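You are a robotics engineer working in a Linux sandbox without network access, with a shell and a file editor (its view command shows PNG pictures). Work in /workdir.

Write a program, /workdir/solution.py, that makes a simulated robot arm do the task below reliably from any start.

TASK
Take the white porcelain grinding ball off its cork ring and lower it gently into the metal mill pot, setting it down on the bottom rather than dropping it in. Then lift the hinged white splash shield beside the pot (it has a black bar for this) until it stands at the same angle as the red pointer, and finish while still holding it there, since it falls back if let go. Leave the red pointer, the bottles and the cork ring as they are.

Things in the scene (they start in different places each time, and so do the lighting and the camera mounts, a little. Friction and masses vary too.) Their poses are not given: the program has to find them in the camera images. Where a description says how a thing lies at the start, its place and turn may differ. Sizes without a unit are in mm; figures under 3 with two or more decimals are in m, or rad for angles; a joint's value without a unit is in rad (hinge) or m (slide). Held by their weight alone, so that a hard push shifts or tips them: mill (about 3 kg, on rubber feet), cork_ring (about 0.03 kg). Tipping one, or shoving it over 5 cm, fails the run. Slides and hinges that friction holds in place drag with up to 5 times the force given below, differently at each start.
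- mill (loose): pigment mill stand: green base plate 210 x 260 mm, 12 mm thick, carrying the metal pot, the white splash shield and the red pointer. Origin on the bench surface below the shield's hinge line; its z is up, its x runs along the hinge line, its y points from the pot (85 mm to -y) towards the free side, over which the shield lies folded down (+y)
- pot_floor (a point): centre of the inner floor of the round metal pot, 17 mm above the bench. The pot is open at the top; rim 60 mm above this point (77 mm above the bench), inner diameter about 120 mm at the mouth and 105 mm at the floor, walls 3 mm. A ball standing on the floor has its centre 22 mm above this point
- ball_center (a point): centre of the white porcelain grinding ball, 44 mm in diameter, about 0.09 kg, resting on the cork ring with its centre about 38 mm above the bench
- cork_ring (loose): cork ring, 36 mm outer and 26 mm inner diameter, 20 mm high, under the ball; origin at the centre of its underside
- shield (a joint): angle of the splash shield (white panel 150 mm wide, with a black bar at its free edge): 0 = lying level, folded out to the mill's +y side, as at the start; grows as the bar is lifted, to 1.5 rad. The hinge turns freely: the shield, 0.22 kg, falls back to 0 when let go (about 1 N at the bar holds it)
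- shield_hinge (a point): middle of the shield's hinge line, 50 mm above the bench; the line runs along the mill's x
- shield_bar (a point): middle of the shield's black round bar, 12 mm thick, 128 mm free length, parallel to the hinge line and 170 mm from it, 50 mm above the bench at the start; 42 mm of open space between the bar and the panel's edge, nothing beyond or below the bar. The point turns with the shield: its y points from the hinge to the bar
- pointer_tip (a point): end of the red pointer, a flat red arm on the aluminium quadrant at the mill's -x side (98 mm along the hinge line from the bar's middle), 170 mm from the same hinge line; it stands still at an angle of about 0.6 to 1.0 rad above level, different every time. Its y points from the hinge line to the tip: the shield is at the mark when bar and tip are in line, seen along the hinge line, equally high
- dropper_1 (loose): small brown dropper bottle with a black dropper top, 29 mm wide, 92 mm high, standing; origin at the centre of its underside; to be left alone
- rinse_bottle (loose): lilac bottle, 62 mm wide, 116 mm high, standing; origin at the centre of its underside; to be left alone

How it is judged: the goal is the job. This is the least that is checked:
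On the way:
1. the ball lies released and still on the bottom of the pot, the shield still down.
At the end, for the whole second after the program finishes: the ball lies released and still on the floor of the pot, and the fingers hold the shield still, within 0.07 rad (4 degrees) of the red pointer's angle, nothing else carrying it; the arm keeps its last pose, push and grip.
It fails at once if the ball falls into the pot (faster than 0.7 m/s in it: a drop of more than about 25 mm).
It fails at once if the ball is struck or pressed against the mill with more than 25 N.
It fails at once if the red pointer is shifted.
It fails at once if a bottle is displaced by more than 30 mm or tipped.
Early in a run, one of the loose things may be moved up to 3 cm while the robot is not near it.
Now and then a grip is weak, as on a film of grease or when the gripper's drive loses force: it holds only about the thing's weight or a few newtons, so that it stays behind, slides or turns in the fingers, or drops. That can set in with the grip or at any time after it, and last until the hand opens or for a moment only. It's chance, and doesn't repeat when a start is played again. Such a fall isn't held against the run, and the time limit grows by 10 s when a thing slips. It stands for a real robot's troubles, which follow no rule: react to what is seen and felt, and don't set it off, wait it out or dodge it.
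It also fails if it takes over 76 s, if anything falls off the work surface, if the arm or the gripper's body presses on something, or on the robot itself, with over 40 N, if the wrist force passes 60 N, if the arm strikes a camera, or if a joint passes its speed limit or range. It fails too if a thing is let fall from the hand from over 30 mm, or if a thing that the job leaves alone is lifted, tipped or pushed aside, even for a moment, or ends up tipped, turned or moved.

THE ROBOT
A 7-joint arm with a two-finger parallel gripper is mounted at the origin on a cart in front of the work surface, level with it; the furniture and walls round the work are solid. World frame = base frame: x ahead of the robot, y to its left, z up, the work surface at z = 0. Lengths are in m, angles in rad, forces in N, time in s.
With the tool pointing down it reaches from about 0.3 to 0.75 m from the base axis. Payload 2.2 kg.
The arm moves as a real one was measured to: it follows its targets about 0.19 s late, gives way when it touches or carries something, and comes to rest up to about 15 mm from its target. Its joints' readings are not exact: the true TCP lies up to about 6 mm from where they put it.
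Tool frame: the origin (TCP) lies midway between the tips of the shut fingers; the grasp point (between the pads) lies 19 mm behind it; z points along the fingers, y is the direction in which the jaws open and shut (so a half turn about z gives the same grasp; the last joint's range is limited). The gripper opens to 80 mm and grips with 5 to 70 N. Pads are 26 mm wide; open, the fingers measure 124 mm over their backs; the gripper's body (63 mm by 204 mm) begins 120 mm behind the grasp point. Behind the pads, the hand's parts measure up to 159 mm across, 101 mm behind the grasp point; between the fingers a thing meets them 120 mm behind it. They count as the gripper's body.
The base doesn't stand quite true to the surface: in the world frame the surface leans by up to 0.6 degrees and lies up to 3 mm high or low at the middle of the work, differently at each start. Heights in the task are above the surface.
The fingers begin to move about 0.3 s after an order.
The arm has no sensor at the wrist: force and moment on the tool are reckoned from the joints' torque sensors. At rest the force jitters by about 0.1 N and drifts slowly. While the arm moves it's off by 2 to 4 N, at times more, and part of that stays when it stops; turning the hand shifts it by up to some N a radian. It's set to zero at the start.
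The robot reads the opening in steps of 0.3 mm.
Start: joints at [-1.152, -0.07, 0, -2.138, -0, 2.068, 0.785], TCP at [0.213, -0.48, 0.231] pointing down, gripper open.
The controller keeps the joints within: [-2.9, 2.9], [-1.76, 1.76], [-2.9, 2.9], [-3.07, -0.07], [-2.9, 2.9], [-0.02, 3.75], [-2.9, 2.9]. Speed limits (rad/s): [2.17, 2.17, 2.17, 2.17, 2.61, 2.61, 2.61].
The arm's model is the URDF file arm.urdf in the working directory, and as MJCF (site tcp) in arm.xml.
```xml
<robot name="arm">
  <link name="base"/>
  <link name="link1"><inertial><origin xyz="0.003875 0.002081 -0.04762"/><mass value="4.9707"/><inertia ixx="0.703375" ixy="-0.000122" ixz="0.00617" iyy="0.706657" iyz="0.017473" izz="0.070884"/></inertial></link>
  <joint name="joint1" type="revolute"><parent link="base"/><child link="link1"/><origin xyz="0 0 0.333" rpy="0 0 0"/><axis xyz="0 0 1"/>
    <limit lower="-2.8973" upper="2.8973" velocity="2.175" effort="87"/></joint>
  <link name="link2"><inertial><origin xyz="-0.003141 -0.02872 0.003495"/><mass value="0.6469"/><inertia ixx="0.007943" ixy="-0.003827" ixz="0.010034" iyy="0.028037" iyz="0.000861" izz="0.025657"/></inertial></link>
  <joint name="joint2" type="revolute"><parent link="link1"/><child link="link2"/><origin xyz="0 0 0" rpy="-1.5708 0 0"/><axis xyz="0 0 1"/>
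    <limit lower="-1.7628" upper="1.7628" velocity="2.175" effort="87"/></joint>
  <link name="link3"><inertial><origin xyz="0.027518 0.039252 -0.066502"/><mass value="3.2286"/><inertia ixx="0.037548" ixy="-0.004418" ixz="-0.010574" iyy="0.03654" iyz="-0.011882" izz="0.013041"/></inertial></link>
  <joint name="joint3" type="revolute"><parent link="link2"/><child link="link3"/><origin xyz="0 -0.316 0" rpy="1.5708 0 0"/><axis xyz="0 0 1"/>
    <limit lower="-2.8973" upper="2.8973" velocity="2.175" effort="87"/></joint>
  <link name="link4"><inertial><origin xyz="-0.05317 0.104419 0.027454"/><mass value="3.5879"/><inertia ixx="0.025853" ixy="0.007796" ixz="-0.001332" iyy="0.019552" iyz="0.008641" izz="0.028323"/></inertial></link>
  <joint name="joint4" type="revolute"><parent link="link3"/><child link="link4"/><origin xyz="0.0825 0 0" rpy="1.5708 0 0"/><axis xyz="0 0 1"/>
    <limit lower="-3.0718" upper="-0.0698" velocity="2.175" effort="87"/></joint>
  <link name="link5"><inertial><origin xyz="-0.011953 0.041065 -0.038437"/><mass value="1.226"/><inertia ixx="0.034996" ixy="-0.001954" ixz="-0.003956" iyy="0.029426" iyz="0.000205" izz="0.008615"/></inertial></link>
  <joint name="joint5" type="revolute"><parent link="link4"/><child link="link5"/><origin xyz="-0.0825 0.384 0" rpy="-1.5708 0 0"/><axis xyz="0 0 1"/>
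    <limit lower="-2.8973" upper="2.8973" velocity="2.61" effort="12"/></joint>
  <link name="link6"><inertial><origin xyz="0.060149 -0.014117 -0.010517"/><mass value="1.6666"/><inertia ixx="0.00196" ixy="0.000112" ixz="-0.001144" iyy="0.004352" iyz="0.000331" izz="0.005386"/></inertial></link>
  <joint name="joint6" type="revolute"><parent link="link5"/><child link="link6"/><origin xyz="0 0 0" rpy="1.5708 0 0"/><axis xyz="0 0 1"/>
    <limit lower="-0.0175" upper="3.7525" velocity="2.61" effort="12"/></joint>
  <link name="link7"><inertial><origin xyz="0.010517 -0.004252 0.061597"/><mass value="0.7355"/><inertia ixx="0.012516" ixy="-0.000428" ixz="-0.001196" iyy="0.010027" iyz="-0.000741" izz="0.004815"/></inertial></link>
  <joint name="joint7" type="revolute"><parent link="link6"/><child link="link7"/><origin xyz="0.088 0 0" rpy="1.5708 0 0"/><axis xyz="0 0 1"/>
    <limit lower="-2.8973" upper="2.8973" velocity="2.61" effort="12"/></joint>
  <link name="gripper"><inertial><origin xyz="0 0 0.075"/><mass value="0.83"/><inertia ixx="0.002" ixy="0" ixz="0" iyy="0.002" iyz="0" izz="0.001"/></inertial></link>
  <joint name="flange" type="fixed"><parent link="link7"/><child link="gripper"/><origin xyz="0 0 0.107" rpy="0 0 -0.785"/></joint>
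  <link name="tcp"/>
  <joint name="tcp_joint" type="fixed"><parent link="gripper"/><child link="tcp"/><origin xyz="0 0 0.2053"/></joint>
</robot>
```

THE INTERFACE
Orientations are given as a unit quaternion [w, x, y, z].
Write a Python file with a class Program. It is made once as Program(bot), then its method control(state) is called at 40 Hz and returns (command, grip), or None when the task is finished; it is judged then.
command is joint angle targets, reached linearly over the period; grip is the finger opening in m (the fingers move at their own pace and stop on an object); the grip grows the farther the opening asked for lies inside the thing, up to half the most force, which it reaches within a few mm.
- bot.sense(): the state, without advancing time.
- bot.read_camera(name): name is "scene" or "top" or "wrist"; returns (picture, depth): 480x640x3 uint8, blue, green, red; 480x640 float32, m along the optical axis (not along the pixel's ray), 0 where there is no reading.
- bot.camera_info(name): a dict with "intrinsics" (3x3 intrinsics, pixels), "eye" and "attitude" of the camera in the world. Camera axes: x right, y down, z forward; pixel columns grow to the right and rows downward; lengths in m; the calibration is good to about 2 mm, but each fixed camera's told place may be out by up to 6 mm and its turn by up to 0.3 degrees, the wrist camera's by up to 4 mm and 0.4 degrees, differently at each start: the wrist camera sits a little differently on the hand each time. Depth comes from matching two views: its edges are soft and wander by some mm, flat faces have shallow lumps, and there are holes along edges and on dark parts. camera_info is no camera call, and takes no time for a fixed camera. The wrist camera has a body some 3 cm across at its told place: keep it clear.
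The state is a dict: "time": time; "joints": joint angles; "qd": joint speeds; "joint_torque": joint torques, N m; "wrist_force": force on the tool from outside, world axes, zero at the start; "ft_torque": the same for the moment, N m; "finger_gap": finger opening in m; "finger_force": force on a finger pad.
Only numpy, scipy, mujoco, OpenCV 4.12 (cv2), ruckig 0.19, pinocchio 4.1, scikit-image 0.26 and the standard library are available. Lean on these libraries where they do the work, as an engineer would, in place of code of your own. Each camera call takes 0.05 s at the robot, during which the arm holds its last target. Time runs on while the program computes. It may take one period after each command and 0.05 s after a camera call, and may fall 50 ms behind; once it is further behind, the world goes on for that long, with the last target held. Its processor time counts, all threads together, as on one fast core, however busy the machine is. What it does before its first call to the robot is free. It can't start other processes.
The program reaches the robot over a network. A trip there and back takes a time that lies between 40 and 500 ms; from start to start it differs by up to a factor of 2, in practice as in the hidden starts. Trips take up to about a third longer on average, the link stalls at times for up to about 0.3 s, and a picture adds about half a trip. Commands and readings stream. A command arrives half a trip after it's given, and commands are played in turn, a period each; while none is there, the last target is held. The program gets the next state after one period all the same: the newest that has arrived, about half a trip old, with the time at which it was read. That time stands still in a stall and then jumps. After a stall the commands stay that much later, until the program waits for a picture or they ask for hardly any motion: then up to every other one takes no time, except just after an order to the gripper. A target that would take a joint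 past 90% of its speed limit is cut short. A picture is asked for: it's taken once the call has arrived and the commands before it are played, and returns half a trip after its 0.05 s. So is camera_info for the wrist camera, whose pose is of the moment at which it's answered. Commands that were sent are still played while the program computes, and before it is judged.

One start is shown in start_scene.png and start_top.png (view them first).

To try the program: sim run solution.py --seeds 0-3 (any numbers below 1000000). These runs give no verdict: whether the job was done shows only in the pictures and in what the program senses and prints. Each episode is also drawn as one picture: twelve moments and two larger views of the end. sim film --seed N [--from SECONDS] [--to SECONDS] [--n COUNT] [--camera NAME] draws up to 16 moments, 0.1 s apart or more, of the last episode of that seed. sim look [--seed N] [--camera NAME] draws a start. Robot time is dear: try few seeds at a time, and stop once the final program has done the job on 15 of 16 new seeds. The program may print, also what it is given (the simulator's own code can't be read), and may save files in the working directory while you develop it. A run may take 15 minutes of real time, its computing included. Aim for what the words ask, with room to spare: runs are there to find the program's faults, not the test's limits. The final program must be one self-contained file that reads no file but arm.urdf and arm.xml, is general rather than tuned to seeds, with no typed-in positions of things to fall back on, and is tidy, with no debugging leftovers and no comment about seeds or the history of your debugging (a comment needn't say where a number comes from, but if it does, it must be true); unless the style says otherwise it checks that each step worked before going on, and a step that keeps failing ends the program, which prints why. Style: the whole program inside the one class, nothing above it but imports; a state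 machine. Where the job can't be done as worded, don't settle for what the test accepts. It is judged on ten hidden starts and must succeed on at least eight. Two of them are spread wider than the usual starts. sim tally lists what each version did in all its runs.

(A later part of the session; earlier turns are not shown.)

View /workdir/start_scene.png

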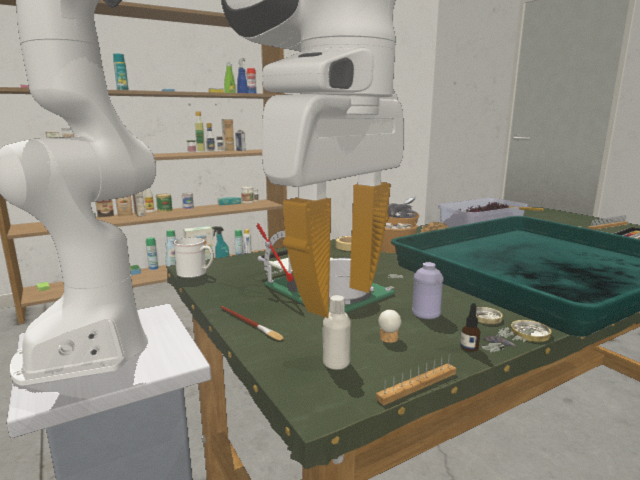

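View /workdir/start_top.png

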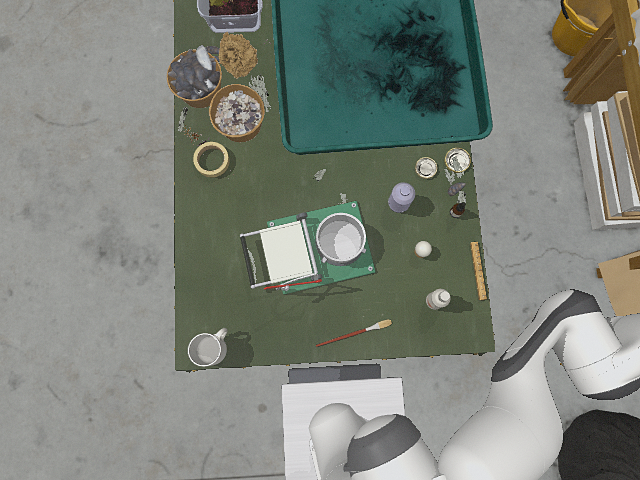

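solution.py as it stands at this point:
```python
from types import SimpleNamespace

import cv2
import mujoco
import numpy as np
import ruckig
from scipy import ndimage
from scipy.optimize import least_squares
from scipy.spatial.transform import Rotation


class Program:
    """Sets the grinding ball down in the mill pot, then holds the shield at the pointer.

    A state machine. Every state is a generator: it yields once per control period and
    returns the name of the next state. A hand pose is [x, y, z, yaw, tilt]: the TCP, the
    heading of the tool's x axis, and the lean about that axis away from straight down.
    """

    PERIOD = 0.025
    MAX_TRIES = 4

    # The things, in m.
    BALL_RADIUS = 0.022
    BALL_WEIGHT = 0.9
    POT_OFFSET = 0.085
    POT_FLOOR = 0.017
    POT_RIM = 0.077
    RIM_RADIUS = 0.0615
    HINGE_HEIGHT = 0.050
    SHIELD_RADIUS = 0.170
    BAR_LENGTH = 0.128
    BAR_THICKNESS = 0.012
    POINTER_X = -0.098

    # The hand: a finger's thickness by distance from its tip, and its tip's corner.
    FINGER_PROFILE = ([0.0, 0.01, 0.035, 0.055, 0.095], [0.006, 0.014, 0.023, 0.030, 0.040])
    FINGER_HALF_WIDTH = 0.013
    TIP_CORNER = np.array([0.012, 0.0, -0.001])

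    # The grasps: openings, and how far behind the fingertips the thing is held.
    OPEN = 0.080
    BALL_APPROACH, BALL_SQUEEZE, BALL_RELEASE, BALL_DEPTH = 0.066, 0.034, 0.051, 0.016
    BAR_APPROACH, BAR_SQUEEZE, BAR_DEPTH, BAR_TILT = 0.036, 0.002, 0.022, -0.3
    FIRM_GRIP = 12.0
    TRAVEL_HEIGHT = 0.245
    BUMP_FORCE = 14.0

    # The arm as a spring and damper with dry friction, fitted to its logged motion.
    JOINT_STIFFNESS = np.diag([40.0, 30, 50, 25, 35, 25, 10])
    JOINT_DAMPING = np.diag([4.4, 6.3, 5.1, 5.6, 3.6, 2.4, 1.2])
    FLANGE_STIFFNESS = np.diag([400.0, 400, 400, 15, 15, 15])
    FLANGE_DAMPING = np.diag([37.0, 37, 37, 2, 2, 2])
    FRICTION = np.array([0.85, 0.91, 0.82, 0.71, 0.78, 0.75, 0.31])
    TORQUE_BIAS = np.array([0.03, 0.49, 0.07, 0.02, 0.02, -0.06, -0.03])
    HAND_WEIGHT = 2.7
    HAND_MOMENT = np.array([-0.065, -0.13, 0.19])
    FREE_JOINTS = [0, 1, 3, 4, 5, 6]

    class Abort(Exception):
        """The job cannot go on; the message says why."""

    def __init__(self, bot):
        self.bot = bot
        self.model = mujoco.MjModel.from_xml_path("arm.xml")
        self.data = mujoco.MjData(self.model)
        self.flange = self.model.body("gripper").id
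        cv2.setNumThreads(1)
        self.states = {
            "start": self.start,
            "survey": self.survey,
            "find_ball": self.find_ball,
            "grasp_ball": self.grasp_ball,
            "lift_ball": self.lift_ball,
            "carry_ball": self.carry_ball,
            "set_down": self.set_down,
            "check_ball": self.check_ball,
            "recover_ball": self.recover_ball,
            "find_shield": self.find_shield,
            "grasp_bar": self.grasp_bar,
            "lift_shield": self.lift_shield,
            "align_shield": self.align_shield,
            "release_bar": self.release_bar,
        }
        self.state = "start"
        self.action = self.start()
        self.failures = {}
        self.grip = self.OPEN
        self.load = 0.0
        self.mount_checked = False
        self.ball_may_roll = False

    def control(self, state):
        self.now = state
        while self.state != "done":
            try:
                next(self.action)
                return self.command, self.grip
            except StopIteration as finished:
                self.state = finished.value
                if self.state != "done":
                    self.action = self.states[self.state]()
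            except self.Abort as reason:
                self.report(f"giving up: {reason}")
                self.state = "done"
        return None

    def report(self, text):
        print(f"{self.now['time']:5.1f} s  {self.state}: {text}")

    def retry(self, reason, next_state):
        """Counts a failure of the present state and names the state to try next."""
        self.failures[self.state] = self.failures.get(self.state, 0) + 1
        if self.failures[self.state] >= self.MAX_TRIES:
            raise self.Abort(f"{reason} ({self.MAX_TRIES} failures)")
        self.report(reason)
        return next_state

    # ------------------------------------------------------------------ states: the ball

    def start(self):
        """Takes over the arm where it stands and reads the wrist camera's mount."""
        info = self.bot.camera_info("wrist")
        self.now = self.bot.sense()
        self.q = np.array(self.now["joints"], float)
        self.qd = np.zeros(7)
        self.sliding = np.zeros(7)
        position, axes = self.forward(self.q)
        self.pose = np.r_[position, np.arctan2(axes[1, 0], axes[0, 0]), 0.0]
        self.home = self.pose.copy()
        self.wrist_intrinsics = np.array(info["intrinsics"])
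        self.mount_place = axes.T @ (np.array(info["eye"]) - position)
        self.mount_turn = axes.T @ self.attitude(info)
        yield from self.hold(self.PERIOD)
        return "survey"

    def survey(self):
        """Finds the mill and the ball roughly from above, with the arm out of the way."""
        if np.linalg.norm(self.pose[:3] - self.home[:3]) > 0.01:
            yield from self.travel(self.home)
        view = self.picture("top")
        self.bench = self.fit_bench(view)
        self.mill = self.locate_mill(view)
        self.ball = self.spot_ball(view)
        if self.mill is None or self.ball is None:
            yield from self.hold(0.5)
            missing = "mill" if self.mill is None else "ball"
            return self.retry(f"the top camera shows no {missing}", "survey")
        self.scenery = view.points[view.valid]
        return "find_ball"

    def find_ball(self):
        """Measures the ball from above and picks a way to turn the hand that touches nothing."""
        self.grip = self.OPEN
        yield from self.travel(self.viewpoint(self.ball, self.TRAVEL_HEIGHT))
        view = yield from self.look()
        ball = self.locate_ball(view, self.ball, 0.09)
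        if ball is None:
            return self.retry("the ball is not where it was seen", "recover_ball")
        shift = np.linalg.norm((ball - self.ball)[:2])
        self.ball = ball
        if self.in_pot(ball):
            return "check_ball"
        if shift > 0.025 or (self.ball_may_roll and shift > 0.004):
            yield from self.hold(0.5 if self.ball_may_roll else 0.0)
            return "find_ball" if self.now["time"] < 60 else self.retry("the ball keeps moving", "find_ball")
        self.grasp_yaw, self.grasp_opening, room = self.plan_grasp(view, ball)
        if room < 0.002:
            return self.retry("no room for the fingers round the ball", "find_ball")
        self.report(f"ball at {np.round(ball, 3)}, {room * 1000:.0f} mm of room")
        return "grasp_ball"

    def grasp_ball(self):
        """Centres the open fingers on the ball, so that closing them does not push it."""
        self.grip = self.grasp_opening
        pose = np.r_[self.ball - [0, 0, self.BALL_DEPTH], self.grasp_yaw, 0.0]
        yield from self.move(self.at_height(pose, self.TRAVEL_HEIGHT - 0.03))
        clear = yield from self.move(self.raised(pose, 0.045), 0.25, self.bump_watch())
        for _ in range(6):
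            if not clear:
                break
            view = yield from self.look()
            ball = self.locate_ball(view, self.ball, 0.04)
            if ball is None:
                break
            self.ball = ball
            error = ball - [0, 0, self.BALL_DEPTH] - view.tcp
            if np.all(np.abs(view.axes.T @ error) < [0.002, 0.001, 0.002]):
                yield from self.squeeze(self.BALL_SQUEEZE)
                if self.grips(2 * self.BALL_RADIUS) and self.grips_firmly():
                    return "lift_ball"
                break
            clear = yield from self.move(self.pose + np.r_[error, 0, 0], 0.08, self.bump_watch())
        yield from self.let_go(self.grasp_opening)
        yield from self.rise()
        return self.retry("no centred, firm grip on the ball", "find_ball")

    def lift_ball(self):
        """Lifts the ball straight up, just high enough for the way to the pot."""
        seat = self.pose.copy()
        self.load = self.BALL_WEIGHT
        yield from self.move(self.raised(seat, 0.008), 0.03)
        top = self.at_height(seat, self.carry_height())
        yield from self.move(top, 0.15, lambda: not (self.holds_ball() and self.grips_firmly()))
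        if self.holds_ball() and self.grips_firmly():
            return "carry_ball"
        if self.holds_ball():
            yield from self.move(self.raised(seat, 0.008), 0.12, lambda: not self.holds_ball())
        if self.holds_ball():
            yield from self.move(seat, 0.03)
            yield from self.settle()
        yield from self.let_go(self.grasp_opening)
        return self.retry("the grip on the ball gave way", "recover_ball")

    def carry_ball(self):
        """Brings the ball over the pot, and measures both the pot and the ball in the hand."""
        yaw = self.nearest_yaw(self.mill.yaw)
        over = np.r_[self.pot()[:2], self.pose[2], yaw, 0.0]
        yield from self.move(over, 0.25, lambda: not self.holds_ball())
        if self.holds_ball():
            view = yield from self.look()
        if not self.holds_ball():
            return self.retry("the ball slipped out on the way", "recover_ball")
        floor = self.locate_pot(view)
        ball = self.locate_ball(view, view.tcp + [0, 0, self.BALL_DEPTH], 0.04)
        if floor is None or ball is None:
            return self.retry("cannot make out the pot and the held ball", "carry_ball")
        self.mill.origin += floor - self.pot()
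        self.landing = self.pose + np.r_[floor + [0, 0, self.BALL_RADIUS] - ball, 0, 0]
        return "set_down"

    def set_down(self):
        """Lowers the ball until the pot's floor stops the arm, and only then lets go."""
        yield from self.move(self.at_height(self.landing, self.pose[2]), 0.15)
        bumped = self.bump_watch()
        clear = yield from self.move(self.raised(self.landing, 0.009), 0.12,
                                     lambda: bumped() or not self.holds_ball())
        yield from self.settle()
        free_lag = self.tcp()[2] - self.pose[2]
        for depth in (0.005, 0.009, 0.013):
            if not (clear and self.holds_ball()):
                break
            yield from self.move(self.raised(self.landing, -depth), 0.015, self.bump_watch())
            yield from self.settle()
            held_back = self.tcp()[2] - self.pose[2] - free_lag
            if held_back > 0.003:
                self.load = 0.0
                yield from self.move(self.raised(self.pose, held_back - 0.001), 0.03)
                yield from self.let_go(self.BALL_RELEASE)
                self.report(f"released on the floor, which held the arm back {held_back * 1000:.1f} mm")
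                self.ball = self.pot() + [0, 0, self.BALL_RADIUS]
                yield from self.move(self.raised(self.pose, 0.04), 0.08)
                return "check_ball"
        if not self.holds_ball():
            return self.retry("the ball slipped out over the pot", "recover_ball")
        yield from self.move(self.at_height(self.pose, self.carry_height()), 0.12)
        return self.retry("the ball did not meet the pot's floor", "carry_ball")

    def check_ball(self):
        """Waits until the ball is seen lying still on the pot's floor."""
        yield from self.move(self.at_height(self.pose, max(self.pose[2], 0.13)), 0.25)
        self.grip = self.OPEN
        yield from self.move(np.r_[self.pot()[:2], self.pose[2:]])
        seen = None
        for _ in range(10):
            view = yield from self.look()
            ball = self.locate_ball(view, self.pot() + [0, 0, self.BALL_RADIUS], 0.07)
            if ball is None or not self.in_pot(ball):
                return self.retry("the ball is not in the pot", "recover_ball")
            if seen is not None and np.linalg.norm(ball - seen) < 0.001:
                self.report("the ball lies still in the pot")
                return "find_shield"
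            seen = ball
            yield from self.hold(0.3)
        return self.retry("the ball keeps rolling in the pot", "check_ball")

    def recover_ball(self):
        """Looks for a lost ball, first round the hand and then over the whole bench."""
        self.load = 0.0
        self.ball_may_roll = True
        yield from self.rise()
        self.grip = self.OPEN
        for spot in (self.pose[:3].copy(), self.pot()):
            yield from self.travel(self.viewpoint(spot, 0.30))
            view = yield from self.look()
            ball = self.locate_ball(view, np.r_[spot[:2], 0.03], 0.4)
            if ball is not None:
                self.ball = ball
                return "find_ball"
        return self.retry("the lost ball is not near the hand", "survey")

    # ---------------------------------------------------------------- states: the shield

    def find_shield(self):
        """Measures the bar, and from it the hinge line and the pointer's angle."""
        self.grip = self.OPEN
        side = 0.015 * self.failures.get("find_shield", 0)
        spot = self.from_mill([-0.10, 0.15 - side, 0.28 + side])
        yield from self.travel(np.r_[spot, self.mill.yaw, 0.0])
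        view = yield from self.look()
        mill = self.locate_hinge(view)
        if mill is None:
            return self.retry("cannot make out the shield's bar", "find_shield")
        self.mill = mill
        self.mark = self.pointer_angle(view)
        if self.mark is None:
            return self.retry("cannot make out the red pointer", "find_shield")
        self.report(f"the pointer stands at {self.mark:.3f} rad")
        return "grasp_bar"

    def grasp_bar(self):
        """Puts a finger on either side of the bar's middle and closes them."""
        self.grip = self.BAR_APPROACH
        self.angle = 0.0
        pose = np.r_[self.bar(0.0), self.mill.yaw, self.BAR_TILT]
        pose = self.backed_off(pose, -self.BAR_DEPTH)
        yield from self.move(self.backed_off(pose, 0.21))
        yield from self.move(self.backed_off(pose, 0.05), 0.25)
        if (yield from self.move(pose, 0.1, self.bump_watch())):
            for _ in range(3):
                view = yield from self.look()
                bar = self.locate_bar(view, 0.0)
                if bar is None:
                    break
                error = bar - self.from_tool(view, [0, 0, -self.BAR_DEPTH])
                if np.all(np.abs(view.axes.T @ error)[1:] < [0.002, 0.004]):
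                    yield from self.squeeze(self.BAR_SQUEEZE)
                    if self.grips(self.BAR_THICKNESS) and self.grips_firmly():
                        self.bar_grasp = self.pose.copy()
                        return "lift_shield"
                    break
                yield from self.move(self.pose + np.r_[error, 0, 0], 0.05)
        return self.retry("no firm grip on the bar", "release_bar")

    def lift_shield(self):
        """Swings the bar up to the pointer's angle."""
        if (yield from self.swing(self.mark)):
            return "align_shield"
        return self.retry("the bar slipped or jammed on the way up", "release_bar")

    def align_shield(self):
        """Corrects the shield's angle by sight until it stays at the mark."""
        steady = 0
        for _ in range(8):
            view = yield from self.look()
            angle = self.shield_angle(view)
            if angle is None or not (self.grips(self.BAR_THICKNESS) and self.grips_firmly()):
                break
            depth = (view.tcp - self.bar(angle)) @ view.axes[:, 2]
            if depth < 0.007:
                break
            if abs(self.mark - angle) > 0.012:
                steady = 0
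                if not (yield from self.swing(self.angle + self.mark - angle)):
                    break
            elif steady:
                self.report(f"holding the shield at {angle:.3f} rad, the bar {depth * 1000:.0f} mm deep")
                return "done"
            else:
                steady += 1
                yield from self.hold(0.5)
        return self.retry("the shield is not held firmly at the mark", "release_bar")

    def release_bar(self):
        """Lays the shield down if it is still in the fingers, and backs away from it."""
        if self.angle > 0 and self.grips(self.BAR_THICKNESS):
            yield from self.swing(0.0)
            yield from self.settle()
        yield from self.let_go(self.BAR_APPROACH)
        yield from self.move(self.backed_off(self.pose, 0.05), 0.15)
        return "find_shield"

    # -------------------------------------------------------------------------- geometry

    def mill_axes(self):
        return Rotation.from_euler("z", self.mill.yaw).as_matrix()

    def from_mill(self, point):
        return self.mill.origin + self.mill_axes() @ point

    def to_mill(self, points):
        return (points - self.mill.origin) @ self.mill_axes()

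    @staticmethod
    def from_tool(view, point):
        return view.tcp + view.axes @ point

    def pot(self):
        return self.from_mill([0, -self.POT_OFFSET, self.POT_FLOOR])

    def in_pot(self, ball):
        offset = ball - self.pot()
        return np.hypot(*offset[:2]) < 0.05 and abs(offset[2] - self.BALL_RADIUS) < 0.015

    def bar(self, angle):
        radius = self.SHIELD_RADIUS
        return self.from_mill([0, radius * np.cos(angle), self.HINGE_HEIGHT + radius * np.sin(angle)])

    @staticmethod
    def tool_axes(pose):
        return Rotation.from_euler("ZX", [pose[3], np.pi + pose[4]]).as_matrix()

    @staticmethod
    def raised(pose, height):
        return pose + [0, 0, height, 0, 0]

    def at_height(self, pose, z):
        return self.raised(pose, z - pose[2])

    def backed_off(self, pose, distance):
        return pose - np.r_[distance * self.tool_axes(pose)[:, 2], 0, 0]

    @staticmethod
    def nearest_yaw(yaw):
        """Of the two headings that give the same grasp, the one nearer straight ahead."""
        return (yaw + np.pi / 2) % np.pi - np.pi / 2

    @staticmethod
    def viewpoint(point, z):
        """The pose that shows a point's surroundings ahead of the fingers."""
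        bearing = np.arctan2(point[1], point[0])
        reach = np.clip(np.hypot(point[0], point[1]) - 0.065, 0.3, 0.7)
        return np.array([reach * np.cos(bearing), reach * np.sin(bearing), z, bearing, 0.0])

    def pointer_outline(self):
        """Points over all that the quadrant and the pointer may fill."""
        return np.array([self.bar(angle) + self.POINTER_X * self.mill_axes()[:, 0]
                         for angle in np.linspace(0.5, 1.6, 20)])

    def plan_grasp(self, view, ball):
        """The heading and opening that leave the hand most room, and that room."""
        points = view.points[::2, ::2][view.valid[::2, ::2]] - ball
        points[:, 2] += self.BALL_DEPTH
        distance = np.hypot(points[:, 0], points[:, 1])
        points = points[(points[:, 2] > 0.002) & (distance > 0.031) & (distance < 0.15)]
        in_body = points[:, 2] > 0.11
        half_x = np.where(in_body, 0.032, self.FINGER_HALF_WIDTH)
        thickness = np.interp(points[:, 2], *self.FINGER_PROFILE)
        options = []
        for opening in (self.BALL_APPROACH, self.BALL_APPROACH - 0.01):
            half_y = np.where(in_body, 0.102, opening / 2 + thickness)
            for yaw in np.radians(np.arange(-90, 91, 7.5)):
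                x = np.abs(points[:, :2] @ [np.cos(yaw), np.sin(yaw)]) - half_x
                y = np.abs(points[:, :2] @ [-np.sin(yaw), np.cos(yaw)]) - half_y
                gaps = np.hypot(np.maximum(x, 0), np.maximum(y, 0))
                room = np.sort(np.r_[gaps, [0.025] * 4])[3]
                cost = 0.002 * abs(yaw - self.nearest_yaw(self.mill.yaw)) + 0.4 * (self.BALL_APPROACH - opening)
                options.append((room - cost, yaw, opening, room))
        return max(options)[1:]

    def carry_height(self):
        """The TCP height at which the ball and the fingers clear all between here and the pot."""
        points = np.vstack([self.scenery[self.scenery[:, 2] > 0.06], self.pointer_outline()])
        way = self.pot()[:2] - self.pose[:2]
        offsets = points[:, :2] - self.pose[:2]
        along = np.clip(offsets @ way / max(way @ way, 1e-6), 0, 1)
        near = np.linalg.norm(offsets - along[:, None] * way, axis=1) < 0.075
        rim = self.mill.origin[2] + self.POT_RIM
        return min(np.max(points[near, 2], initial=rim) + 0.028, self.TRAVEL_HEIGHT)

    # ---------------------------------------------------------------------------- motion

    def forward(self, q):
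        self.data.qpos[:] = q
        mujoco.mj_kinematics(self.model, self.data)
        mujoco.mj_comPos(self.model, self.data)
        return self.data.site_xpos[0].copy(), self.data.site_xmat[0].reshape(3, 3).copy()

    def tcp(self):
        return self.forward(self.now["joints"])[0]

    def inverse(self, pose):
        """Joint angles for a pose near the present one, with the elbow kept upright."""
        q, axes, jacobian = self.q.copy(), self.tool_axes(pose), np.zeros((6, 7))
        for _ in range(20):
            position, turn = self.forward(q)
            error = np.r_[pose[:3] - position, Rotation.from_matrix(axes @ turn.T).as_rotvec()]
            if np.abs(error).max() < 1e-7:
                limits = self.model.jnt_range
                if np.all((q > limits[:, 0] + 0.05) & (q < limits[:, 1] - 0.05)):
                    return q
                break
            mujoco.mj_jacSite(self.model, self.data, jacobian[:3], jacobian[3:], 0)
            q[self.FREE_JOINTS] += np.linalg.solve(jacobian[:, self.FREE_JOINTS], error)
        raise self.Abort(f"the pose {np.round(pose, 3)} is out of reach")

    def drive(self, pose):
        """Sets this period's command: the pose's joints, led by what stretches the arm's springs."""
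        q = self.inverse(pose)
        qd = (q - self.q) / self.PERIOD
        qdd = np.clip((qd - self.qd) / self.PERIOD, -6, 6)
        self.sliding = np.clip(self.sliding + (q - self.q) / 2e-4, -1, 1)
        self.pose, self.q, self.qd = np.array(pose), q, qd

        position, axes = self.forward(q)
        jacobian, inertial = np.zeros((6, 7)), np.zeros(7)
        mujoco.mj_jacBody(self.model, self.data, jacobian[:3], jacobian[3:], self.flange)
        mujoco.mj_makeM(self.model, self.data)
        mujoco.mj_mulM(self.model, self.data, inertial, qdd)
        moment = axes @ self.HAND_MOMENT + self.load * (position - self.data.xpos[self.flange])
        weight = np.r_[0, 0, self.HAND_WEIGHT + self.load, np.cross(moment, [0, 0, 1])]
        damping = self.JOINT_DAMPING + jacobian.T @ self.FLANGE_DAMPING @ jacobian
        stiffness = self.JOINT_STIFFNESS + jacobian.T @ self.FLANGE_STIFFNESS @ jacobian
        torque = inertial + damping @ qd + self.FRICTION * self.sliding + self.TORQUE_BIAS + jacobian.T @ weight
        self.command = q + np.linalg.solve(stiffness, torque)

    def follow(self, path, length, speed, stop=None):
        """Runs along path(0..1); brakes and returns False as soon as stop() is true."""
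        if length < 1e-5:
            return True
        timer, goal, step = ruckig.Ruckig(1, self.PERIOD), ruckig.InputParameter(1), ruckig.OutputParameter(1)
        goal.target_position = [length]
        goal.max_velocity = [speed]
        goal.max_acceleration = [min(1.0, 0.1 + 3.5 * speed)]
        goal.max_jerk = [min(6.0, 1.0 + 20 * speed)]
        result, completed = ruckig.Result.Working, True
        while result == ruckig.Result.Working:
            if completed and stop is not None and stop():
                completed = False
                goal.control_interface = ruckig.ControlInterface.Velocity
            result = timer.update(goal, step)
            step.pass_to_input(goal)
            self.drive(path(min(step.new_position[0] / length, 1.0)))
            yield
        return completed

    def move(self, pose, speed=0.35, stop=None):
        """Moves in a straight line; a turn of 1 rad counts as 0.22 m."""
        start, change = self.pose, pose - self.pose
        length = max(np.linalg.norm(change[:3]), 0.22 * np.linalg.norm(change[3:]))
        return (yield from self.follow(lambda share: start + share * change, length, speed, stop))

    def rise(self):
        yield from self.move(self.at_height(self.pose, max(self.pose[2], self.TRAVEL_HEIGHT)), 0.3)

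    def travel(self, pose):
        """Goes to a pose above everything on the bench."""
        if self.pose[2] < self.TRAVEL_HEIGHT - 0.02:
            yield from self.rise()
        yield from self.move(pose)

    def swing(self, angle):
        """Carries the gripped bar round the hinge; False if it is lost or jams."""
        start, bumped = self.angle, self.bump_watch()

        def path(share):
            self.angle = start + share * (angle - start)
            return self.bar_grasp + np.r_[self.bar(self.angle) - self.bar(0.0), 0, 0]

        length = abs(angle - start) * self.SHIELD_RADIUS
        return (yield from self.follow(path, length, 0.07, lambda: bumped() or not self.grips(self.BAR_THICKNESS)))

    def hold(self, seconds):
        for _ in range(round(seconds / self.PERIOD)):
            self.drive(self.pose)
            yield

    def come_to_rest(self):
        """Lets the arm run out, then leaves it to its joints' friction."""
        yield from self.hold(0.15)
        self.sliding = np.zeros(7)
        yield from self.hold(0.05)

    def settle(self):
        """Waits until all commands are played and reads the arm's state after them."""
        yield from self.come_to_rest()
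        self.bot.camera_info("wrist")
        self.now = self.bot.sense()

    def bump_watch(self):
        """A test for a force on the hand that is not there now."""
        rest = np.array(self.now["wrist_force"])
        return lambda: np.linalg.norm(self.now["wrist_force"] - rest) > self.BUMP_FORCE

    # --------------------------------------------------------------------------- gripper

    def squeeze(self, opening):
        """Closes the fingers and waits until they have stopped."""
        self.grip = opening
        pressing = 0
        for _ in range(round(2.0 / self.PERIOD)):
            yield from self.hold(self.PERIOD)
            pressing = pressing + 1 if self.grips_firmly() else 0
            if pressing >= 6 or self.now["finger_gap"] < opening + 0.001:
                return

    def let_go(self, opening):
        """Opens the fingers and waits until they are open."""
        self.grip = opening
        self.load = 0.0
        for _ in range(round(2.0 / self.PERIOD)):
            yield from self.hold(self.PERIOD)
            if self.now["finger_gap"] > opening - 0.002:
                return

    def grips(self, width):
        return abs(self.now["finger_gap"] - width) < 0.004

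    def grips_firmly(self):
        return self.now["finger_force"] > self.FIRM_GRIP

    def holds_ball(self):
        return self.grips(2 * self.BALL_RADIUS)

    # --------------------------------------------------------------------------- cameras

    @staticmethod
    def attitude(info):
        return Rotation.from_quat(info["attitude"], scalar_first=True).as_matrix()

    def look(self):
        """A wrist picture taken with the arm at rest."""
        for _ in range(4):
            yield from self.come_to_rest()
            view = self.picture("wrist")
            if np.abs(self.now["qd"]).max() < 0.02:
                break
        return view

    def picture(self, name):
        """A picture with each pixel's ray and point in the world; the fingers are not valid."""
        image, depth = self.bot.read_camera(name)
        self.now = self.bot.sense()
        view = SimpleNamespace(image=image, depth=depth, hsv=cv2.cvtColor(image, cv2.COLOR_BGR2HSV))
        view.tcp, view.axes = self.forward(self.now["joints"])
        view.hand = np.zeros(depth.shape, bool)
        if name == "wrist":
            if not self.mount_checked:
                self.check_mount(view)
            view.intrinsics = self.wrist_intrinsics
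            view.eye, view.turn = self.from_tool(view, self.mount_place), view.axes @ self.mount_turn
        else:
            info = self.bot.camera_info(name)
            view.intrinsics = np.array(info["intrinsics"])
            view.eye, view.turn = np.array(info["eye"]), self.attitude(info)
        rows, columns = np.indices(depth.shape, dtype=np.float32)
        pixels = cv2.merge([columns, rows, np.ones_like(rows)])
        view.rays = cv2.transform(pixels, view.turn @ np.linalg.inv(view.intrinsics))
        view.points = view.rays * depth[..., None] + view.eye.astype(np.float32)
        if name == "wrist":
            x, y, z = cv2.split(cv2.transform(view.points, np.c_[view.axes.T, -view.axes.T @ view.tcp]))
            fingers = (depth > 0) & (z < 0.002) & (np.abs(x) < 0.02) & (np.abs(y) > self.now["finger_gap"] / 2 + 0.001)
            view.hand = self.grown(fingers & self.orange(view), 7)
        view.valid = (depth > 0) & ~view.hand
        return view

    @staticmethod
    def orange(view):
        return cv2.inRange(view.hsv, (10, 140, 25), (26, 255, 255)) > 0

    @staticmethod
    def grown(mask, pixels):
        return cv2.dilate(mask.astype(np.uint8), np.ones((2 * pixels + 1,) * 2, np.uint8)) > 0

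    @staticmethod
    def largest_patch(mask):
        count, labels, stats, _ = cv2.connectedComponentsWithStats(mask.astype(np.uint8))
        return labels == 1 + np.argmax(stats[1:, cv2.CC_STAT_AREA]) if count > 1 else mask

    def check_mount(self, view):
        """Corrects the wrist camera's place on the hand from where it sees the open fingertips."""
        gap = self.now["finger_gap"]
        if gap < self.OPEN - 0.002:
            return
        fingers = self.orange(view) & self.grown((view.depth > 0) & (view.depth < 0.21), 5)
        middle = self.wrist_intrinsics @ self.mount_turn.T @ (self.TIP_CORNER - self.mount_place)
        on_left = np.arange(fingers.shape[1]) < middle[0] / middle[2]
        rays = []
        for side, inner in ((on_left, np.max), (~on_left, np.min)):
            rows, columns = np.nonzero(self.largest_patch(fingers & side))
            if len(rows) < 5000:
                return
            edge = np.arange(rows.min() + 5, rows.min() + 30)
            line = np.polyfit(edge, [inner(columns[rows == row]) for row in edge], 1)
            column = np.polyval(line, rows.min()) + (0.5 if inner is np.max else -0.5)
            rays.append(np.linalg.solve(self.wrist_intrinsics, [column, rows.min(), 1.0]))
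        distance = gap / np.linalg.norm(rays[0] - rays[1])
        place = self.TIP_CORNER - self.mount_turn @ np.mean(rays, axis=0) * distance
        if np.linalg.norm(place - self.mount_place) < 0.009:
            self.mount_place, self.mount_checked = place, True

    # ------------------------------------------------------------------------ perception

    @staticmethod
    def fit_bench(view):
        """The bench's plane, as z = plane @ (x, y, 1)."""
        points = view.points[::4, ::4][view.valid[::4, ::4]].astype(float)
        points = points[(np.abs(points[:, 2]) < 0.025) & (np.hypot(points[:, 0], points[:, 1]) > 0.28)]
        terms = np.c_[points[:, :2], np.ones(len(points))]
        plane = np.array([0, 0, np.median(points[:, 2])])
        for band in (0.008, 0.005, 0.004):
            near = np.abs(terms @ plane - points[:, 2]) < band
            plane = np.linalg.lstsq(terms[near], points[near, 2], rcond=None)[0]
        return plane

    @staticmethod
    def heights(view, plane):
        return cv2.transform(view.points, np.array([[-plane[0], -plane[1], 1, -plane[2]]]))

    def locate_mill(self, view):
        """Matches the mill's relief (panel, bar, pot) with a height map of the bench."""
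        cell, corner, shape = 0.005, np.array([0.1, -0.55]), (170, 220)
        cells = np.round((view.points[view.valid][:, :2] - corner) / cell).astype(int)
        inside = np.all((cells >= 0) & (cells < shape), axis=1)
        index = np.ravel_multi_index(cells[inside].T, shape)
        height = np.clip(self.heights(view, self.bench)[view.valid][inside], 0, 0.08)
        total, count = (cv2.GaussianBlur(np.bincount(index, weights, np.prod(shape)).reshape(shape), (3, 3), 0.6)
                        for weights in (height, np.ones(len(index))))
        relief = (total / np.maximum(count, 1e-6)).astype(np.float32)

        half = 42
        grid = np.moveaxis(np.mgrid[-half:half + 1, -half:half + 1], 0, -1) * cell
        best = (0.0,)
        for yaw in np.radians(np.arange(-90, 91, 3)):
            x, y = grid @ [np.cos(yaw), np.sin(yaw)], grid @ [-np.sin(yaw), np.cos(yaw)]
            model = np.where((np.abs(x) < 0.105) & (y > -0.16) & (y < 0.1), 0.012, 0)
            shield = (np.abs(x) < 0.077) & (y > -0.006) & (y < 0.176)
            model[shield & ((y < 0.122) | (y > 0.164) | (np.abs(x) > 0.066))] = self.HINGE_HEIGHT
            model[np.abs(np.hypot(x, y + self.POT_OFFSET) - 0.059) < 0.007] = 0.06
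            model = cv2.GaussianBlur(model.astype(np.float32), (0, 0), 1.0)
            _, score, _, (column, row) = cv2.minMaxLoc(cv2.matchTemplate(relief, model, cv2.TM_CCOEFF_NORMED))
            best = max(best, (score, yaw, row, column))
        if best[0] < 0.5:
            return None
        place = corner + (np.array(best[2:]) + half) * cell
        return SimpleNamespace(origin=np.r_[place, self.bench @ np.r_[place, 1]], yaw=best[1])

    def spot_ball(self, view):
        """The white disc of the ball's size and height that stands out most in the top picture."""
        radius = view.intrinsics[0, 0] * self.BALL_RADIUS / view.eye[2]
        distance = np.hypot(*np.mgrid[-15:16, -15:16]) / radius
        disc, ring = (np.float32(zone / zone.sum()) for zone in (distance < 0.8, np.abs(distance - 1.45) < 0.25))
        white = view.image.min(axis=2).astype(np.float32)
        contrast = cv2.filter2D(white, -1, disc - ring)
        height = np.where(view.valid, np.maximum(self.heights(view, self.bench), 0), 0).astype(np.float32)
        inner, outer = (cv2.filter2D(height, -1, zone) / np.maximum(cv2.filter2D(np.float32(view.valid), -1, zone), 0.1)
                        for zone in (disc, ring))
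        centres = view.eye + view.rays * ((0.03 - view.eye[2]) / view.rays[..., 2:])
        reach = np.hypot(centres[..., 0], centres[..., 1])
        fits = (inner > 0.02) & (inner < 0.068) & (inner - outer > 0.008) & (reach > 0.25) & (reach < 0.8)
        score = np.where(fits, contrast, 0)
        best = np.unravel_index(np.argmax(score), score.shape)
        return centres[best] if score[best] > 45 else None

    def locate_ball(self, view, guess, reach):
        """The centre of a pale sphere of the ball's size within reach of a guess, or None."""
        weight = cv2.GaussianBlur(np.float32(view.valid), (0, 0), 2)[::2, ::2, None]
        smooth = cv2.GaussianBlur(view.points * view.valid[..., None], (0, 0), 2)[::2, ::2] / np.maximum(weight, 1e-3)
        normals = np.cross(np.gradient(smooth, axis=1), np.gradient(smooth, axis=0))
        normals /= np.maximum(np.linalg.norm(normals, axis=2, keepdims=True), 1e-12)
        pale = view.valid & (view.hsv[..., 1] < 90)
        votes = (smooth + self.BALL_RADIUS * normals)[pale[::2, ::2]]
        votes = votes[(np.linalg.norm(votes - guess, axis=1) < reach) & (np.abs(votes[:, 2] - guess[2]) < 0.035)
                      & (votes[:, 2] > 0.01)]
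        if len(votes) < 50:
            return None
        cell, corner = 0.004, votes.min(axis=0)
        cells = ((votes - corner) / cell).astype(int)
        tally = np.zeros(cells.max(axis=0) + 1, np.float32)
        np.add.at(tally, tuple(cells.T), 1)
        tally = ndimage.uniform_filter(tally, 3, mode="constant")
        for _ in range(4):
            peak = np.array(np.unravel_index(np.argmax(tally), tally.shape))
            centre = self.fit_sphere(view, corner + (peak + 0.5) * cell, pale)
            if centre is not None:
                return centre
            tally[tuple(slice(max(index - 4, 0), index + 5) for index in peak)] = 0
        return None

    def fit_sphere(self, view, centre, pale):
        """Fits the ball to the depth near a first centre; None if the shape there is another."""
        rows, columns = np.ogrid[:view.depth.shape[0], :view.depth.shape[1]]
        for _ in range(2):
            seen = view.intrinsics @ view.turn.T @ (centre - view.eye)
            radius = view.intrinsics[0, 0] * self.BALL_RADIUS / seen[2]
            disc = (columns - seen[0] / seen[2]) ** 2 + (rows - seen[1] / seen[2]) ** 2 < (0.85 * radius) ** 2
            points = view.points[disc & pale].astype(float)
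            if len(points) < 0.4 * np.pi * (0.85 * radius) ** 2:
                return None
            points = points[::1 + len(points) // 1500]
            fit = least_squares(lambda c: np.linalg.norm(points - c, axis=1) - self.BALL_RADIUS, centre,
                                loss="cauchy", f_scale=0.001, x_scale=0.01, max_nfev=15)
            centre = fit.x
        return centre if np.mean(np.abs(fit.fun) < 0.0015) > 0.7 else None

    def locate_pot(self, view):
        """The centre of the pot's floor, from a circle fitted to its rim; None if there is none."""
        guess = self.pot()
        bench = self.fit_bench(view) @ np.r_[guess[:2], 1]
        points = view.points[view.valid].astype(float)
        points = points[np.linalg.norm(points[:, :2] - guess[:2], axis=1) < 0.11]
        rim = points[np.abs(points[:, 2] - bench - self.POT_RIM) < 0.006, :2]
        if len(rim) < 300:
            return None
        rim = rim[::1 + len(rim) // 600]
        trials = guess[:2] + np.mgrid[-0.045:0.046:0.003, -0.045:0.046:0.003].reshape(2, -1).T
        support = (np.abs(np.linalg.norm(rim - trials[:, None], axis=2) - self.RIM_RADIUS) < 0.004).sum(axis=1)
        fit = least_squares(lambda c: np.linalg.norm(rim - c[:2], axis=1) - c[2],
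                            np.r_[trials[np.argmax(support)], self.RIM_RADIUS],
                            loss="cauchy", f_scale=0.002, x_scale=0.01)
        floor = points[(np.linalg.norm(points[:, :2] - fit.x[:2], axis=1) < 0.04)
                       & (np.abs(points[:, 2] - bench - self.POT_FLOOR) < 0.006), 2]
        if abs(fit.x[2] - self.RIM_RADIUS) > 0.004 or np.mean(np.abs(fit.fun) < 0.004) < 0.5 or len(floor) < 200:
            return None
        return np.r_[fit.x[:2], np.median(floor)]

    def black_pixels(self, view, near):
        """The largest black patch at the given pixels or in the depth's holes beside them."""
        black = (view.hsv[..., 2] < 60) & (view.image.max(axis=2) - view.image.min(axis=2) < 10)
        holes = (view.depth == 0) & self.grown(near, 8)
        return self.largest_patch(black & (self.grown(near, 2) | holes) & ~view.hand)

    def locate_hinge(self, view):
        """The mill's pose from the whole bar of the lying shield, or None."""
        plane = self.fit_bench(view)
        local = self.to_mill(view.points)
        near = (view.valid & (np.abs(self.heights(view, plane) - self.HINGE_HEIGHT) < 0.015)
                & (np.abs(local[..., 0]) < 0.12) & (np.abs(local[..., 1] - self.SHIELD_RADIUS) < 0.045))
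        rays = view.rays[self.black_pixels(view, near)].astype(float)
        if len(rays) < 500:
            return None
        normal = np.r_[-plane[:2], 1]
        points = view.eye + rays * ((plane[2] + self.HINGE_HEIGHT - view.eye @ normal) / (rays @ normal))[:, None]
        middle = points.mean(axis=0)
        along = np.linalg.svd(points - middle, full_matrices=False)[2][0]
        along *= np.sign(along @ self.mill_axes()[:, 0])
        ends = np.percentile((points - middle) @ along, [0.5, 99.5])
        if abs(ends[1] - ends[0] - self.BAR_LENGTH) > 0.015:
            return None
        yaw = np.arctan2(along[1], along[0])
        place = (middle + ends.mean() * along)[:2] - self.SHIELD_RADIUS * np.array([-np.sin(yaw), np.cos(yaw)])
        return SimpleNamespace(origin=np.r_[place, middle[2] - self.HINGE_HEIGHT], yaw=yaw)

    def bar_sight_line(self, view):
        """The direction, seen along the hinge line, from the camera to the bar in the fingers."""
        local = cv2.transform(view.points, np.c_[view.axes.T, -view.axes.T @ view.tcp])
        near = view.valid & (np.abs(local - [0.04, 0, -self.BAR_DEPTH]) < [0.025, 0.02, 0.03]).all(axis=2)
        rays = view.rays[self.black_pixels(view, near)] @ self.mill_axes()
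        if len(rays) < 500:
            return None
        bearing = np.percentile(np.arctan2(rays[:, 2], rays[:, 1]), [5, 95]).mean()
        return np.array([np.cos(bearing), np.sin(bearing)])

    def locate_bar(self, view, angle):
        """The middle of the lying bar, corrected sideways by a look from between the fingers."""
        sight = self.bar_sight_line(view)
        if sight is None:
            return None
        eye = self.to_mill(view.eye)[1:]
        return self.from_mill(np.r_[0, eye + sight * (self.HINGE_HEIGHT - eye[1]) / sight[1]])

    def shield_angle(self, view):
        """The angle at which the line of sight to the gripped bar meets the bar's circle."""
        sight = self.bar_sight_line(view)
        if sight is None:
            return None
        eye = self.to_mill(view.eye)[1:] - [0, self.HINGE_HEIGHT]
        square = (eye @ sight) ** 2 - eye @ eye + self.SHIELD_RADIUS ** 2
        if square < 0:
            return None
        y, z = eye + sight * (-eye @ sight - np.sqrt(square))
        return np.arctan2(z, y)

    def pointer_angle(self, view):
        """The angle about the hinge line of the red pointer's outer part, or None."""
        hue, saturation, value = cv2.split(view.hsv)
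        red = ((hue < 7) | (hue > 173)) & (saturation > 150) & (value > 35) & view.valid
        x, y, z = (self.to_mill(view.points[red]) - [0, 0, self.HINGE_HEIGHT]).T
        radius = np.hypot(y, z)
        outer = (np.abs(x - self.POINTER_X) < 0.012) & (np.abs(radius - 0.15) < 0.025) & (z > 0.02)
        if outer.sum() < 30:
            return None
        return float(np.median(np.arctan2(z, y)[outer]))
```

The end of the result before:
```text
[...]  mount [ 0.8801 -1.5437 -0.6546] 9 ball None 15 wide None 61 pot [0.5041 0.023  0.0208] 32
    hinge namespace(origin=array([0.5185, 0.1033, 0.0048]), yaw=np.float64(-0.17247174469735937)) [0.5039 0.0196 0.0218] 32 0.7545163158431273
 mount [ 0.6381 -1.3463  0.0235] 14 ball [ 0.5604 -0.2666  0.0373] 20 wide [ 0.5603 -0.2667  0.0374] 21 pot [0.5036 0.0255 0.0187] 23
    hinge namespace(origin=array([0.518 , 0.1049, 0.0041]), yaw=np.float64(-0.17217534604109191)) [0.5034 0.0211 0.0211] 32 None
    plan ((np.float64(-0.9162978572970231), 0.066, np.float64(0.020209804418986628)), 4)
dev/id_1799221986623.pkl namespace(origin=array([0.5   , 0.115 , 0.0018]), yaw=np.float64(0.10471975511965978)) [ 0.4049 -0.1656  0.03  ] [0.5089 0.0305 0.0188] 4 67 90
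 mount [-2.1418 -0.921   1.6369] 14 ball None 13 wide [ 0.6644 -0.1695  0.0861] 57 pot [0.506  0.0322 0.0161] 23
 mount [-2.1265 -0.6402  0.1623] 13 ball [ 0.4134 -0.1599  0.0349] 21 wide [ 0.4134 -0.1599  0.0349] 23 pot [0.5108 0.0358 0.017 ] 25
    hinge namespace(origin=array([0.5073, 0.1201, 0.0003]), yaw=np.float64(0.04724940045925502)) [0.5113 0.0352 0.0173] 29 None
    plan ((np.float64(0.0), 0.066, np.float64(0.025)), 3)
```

```bash
cd /workdir; python3 - <<'E'
s=open('solution.py').read()
s=s.replace("""            if centre is not None:
                return centre
""","""            if centre is not None and abs(centre[2] - guess[2]) < 0.035:
                return centre
""")
open('solution.py','w').write(s)
E
cat > dev/tail.py <<'E'


import pickle, time, traceback
_Base = Program
class Program(_Base):
    def __init__(s, bot):
        super().__init__(bot); s._log=[]; s._pics=[]
    def picture(s, name):
        v=super().picture(name)
        c=s.bot.camera_info(name) if name!='wrist' else None
        s._pics.append(dict(name=name,im=v.image,d=v.depth,c=c,st=s.now,state=s.state,mount=(s.mount_place.copy(),s.mount_turn,s.wrist_intrinsics),pose=s.pose.copy(),mill=(s.mill.origin.copy(),s.mill.yaw) if getattr(s,'mill',None) else None))
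        return v
    def control(s, st):
        try: r=super().control(st)
        except Exception: print(traceback.format_exc()); r=None
        if r is None:
            s.picture('scene')
            n=f'dev/run_{int(time.time()*10)%10**7}.pkl'; print(n); pickle.dump((s._log,s._pics),open(n,'wb'))
        else: s._log.append((st,r[0].copy(),r[1],s.pose.copy(),s.state))
        return r
E
cat > dev/go.sh <<'E'
cd /workdir; cat solution.py dev/tail.py $2 > dev/logged.py; sim run dev/logged.py --seeds $1
E
bash dev/go.sh 1
```

```text
seed 1: ran (31.27 s, 0.17 s of it while the program computed)
  peaks (forces smoothed over 0.04 s; joint_speed as a share of its limit): {'wrist_N': 3.61, 'joint_speed': 0.54}
  printed:
      2.7 s  find_ball: ball at [ 0.585 -0.143  0.041], 15 mm of room
     14.6 s  set_down: released on the floor, which held the arm back 3.5 mm
     17.5 s  check_ball: the ball lies still in the pot
     20.0 s  find_shield: the pointer stands at 0.688 rad
     29.8 s  align_shield: holding the shield at 0.688 rad, the bar 17 mm deep
    dev/run_2224135.pkl
seed 1 drawn, picture: /workdir/pics/film_4_1.png
1 run
```

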